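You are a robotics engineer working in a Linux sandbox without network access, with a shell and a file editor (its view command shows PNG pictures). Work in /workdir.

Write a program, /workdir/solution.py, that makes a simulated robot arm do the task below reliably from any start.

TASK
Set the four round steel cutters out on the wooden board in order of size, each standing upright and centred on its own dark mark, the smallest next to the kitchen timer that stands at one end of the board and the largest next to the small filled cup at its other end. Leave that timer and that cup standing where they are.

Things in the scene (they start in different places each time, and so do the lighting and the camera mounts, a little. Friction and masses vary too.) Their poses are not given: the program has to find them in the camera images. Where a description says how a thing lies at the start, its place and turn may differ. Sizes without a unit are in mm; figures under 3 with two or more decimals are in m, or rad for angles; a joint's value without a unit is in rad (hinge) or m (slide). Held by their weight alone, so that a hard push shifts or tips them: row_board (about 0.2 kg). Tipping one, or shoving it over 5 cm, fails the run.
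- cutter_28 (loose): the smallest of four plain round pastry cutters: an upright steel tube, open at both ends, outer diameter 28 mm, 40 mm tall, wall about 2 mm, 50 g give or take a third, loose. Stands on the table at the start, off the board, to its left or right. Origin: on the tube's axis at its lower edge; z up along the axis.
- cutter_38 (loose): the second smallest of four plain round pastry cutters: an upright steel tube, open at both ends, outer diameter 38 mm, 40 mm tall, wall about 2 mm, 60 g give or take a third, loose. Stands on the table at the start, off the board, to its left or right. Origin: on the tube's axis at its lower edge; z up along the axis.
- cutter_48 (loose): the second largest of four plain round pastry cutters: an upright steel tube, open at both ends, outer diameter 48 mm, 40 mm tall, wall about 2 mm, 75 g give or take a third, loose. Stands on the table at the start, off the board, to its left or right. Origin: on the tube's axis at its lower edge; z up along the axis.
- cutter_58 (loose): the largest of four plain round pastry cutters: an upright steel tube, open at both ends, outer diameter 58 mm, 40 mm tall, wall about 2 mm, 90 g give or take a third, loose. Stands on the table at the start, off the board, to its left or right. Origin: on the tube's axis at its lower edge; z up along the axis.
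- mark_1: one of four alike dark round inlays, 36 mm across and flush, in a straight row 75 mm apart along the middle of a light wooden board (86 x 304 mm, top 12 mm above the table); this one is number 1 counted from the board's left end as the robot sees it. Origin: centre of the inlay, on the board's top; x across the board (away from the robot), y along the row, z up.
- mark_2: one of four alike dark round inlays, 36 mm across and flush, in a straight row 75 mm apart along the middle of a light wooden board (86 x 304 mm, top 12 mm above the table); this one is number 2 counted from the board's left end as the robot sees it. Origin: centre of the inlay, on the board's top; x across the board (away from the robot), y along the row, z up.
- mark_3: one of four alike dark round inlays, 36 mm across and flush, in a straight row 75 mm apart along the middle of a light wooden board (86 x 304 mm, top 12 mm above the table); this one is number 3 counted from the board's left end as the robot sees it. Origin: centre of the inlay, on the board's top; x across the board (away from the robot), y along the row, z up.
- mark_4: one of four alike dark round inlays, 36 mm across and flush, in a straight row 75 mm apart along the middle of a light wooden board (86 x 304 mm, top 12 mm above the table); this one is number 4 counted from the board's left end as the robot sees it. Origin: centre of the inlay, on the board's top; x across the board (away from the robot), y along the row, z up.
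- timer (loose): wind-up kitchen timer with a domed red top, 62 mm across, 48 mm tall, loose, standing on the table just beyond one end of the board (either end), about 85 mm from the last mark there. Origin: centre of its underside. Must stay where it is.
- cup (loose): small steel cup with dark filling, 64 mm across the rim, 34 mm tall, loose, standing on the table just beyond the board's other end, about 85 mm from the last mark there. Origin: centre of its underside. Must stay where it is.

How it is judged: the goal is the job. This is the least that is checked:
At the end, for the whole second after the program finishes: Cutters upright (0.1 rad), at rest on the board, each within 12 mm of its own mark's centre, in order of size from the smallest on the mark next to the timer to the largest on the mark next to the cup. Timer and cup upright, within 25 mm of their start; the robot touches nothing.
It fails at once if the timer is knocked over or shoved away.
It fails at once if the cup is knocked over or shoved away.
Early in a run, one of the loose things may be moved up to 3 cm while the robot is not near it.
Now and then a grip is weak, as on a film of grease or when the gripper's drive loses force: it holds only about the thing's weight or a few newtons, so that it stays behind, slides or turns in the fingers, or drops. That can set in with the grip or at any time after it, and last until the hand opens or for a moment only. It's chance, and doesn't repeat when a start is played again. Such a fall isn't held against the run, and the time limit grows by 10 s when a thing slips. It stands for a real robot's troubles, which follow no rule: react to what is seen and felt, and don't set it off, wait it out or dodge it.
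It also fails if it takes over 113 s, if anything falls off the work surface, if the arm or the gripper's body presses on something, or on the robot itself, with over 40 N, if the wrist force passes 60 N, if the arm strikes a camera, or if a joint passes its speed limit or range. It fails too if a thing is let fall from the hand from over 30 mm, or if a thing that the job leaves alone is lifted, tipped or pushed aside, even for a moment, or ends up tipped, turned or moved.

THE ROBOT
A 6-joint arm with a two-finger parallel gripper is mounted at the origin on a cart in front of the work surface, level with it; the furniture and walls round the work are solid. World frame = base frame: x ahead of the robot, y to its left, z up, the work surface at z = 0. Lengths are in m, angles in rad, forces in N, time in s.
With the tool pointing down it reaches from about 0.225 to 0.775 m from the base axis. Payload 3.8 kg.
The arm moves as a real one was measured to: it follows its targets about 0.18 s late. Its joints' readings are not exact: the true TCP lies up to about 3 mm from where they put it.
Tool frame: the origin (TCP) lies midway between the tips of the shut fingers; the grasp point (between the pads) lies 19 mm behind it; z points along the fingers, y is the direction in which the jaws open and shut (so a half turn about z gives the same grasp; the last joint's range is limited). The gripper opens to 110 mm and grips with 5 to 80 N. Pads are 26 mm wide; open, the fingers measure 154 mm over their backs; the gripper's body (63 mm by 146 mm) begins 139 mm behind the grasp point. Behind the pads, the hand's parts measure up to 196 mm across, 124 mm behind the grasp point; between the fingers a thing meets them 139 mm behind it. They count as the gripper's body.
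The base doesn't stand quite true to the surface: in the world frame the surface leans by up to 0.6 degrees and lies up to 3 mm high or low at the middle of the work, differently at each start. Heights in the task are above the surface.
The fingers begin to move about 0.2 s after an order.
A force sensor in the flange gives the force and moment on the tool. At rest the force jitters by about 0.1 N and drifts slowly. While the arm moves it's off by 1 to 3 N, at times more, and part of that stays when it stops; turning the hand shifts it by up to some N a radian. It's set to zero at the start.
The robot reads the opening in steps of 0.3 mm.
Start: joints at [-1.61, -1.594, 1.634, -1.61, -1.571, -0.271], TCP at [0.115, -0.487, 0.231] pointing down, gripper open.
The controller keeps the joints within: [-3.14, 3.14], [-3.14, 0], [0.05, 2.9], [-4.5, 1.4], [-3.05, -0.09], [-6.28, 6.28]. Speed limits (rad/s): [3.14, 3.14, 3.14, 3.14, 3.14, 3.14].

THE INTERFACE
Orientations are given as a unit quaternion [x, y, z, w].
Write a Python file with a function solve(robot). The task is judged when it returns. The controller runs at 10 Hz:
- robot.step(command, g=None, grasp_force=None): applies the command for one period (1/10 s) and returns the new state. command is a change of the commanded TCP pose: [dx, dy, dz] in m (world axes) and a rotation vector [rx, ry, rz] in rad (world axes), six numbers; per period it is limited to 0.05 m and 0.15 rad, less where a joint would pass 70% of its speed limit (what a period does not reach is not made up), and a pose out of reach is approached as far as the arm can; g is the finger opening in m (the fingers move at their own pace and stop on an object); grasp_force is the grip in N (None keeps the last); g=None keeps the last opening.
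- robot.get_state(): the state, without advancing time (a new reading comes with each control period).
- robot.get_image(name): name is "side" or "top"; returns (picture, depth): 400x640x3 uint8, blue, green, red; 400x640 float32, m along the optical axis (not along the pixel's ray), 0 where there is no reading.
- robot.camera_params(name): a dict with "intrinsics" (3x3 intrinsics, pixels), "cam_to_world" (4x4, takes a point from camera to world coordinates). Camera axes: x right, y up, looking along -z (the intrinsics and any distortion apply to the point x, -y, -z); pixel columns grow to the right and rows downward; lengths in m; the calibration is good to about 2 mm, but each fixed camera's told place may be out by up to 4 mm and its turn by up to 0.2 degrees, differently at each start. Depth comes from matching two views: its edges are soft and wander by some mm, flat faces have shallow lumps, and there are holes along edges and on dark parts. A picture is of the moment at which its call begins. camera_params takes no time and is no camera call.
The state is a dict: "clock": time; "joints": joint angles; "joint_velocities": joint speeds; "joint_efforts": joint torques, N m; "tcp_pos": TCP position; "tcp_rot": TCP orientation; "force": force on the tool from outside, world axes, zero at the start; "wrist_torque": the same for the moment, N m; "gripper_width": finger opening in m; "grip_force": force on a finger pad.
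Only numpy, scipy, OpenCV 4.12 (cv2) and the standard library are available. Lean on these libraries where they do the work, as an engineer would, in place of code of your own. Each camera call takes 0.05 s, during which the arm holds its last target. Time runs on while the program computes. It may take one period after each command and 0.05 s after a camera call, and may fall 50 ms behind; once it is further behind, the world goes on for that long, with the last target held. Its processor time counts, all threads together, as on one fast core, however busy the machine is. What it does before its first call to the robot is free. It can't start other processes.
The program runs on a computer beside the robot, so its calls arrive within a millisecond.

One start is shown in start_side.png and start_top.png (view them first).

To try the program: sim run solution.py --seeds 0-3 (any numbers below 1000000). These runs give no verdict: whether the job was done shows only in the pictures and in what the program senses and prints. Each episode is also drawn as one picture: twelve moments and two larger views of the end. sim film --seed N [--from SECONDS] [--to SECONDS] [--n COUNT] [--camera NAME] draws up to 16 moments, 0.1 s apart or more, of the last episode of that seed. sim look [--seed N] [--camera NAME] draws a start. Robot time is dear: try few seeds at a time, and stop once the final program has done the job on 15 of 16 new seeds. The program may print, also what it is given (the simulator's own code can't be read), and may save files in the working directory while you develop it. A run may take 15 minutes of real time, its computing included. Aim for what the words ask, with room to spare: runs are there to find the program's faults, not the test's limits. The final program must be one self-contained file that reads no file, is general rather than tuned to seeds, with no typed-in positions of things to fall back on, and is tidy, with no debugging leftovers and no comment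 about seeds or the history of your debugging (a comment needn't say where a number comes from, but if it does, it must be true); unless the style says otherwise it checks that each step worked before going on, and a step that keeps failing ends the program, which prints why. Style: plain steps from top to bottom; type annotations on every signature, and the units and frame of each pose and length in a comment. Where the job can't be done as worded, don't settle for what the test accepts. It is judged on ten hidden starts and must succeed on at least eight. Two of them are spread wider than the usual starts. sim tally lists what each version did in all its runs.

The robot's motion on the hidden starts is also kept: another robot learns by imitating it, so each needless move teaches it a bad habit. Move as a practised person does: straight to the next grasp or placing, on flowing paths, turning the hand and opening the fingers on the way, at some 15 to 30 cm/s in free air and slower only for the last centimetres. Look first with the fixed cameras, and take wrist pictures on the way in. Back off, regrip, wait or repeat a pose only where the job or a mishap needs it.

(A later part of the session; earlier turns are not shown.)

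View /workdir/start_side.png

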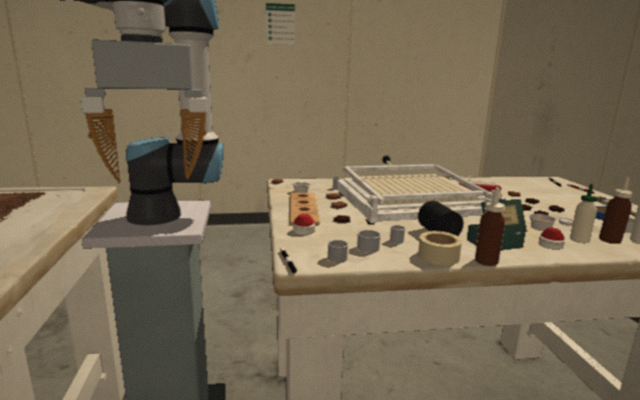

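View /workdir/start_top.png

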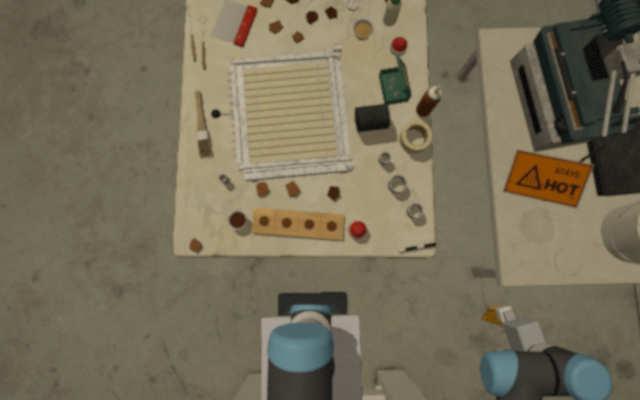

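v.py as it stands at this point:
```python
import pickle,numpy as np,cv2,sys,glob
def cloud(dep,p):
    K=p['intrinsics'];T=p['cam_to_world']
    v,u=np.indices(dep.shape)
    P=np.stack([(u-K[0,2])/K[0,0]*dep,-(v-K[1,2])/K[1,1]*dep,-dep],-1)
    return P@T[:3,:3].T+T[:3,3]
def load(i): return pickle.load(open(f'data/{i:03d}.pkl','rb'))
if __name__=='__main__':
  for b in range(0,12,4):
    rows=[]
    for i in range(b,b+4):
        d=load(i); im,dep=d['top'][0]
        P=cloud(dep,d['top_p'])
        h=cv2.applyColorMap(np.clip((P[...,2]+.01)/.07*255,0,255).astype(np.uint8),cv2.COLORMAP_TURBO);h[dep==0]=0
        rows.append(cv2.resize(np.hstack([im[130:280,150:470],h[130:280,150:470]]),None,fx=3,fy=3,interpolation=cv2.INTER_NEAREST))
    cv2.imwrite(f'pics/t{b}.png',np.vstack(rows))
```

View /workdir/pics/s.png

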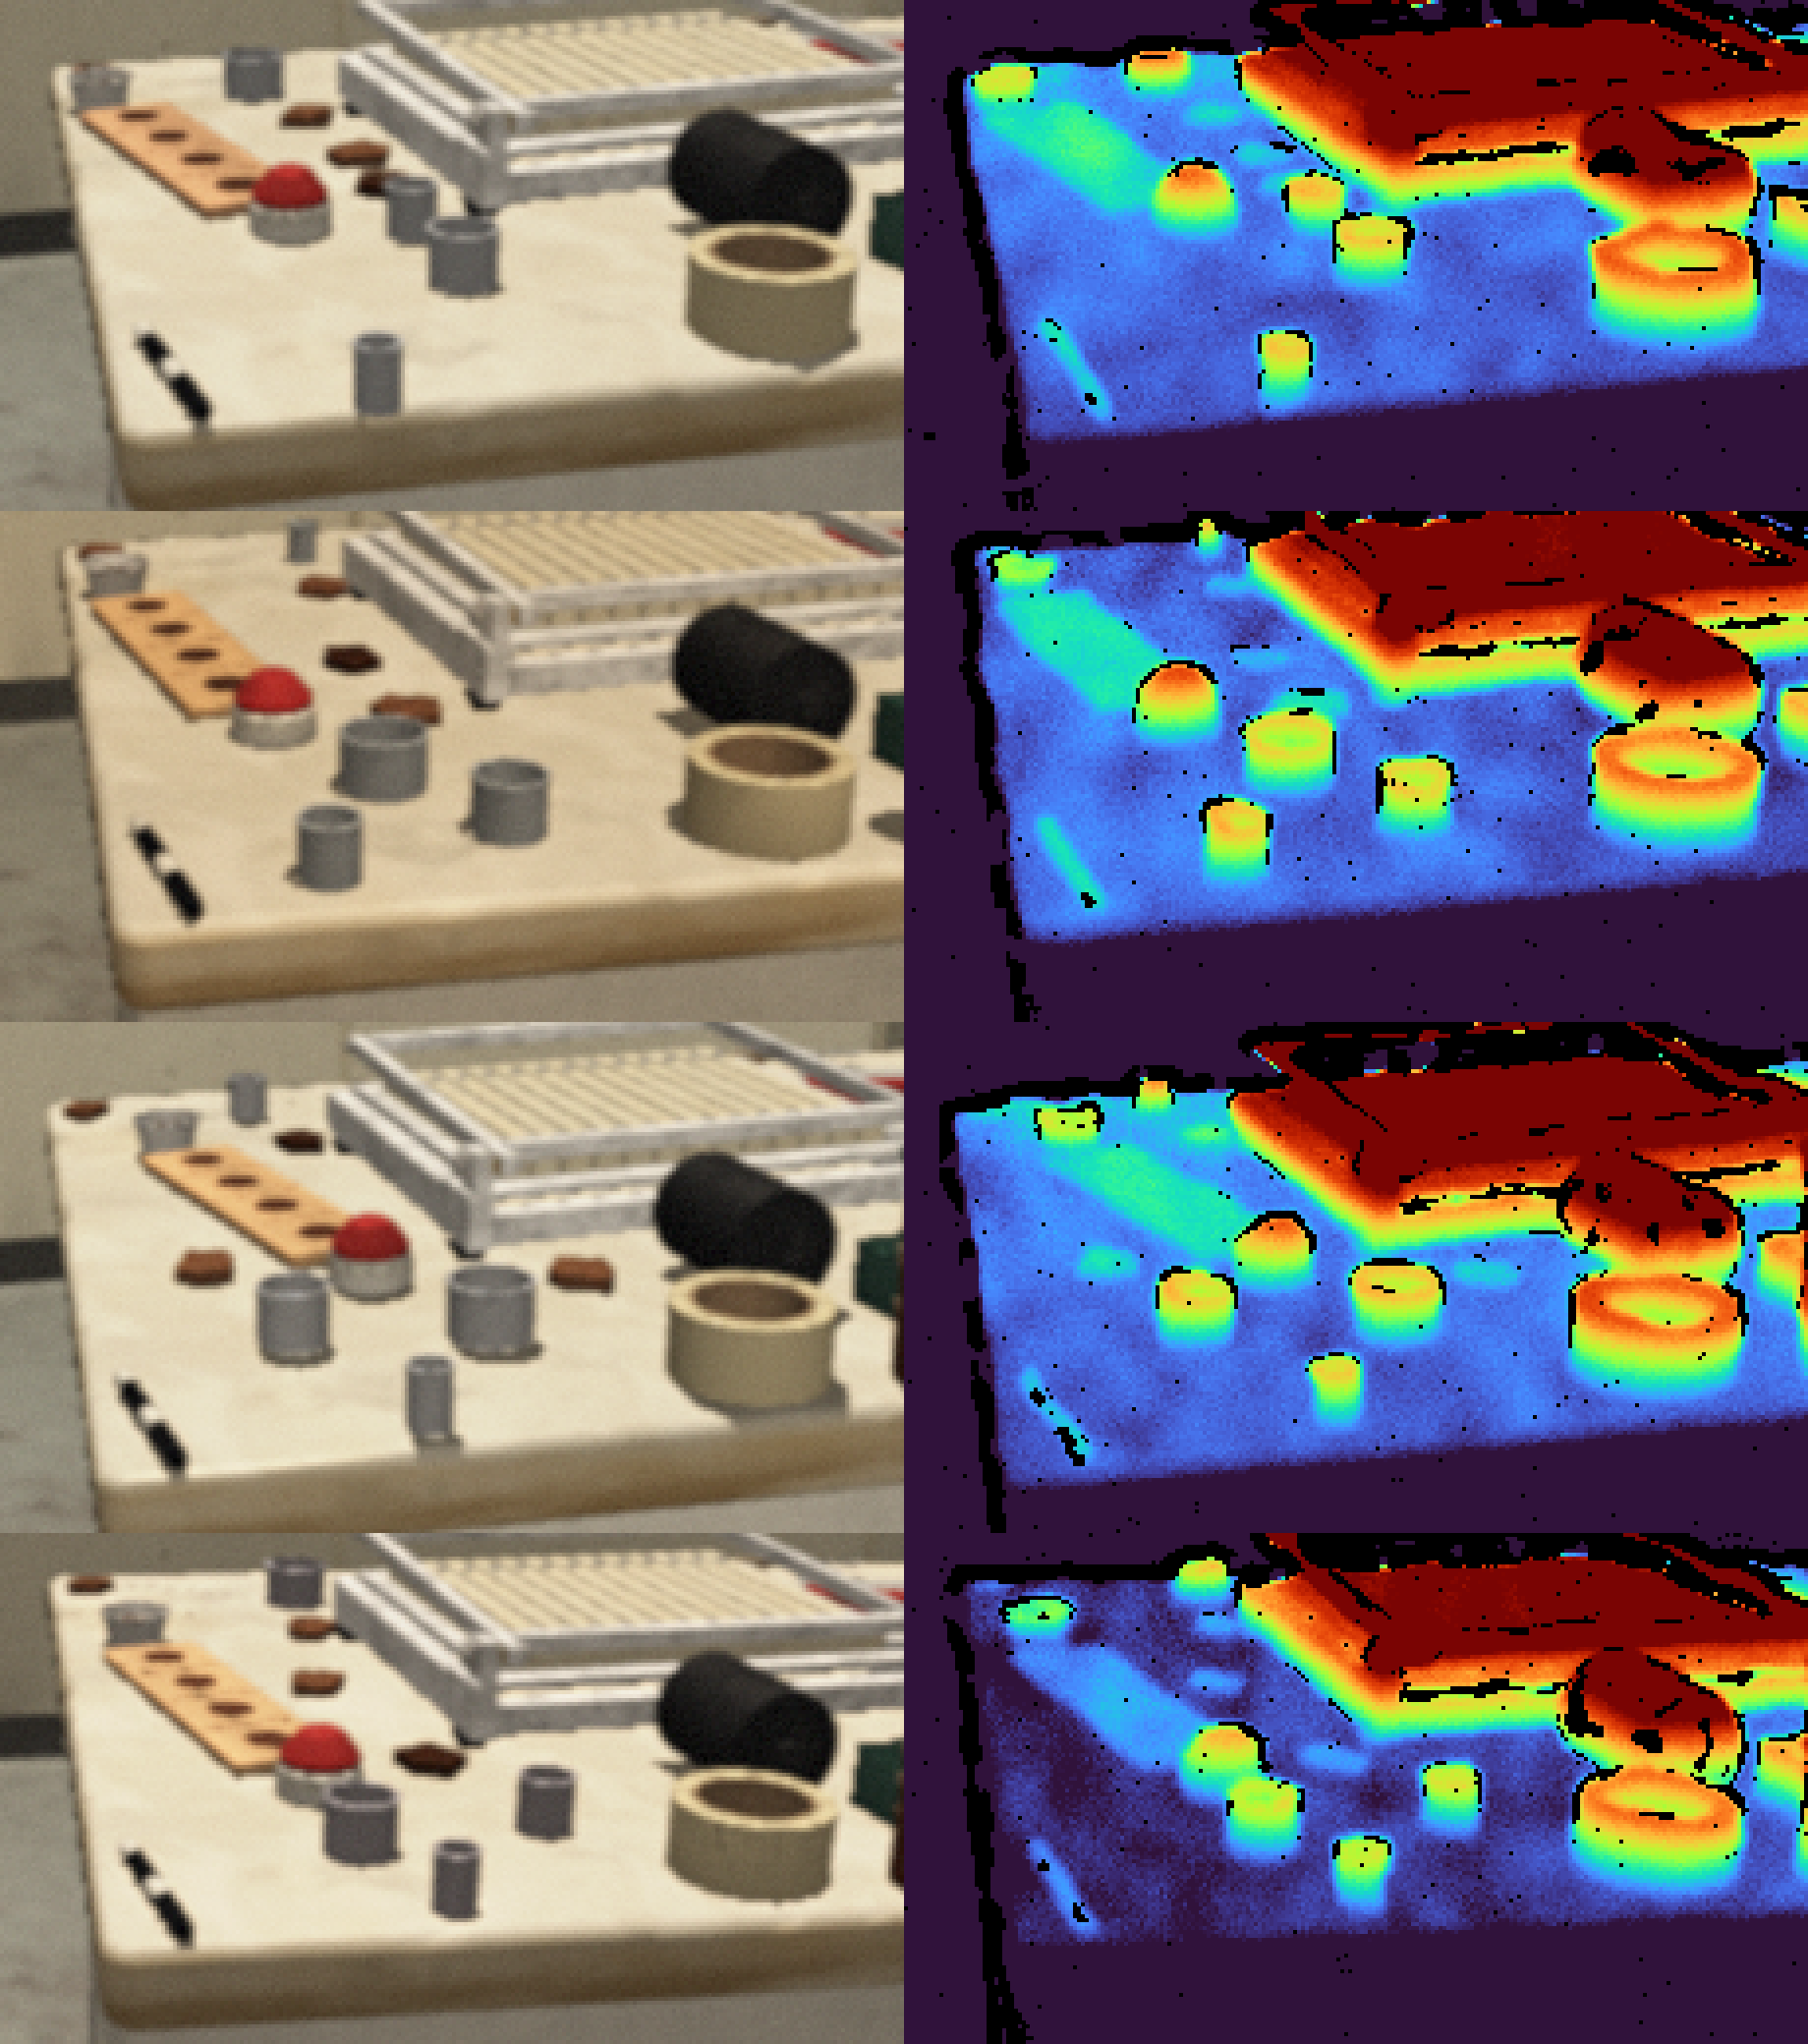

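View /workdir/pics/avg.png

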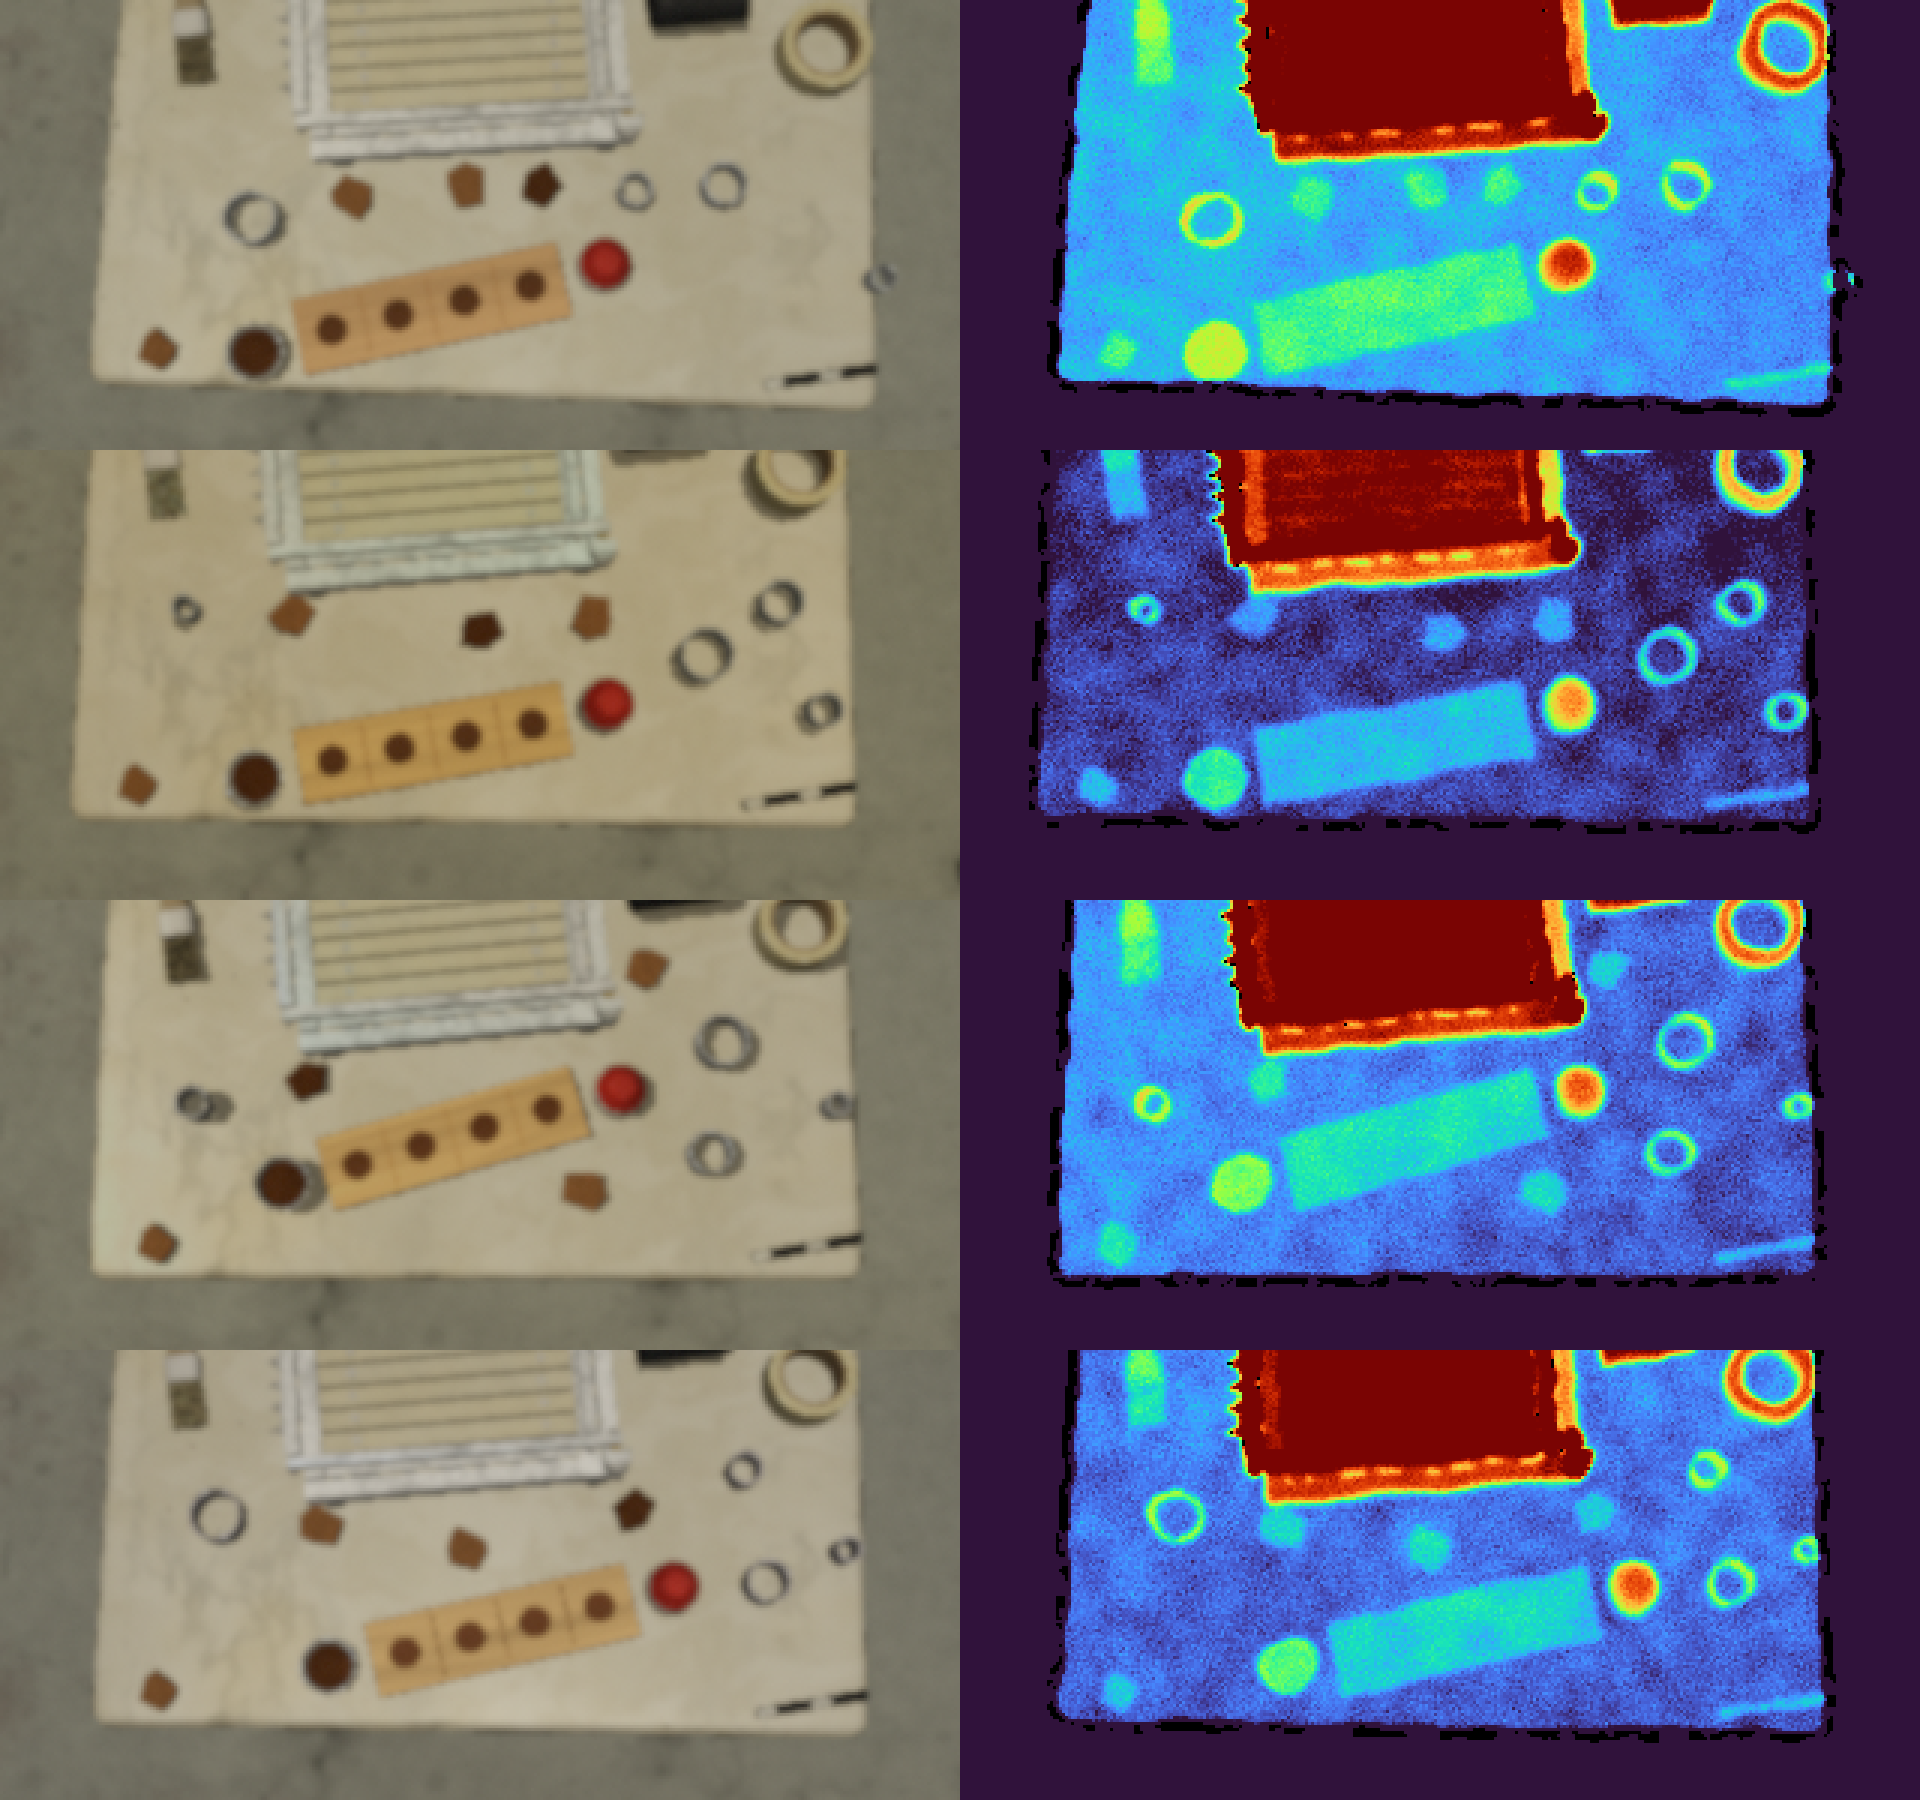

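```bash
cd /workdir; cat > v3.py <<'E'
from v import *
for i in range(12):
    d=load(i); out=[]
    for c in ('top','side'):
        P=cloud(d[c][0][1],d[c+'_p']).reshape(-1,3)
        P=P[(abs(P[:,2])<.025)&(P[:,0]>.38)&(P[:,0]<.8)&(abs(P[:,1])<.38)]
        A=np.c_[P[:,0]-.5,P[:,1],np.ones(len(P))];k=np.ones(len(P),bool)
        for t in (.01,.006,.005,.005,.005):
            w=np.linalg.lstsq(A[k],P[k,2],rcond=None)[0];k=abs(A@w-P[:,2])<t
        out+=[np.round([np.degrees(w[0]),np.degrees(w[1]),w[2]*1e3],2)]
    print(i,*out,d['top_p']['cam_to_world'][:3,3].round(3))
d=load(3);P=cloud(d['top'][0][1],d['top_p'])[d['top'][0][1]>0]
H=np.zeros((400,500));ix=((1.2-P[:,0])/.004).astype(int);iy=((1-P[:,1])/.004).astype(int);k=(ix>=0)&(ix<400)&(iy>=0)&(iy<500)
np.maximum.at(H,(ix[k],iy[k]),P[k,2]+.02)
im=cv2.resize(cv2.applyColorMap(np.clip(H/.32*255,0,255).astype(np.uint8),cv2.COLORMAP_TURBO),None,fx=3,fy=3,interpolation=0)
for x in np.arange(-.2,1.2,.2): cv2.putText(im,f'x{x:.1f}',(0,int((1.2-x)/.004*3)),0,.6,(255,255,255))
for y in np.arange(-.8,.9,.2): cv2.putText(im,f'|y{y:.1f}',(int((1-y)/.004*3),20),0,.6,(255,255,255))
cv2.imwrite('pics/h.png',im)
for n,(a,b,c,e) in dict(rack=(.6,.8,-.15,.25),bottle=(.75,.95,-.45,-.3),roll=(.75,.85,-.28,-.15)).items():
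    k=(P[:,0]>a)&(P[:,0]<b)&(P[:,1]>c)&(P[:,1]<e);print(n,np.percentile(P[k,2],99.5))
E
python3 v3.py
```

View /workdir/pics/h.png

```text
0 [-0.03  0.4   5.48] [-0.03  0.7   1.89] [3.180e-01 1.000e-03 1.343e+00]
1 [-0.4   0.14 -5.73] [-0.53 -0.07 -0.71] [ 0.331 -0.002  1.339]
2 [0.32 0.51 0.5 ] [0.45 0.84 2.73] [ 0.302 -0.019  1.363]
3 [ 0.52 -0.05 -0.62] [ 0.62  0.14 -6.5 ] [ 0.306 -0.014  1.355]
4 [-0.06  0.58 -2.65] [0.14 0.94 4.34] [ 0.295 -0.016  1.363]
5 [-0.49 -0.18 -0.93] [-0.46  0.17  3.05] [ 0.329 -0.002  1.339]
6 [-0.39  0.04 11.85] [-0.15  0.49  4.8 ] [ 0.314 -0.026  1.368]
7 [0.59 0.56 5.23] [0.43 0.44 0.9 ] [ 0.315 -0.004  1.334]
8 [-0.1  -0.    4.25] [ 0.11  0.14 -1.54] [0.299 0.005 1.355]
9 [-0.3  -0.28  0.71] [-0.24  0.17  1.51] [ 0.301 -0.005  1.361]
10 [-0.44  0.45  4.12] [-0.47  0.48  4.87] [ 0.317 -0.012  1.37 ]
11 [-0.02 -0.17 -3.  ] [ 0.3  -0.14  0.3 ] [ 2.920e-01 -1.000e-03  1.331e+00]
rack 0.0992656193318446
bottle 0.15402392897799788
roll 0.0910778089804126
```

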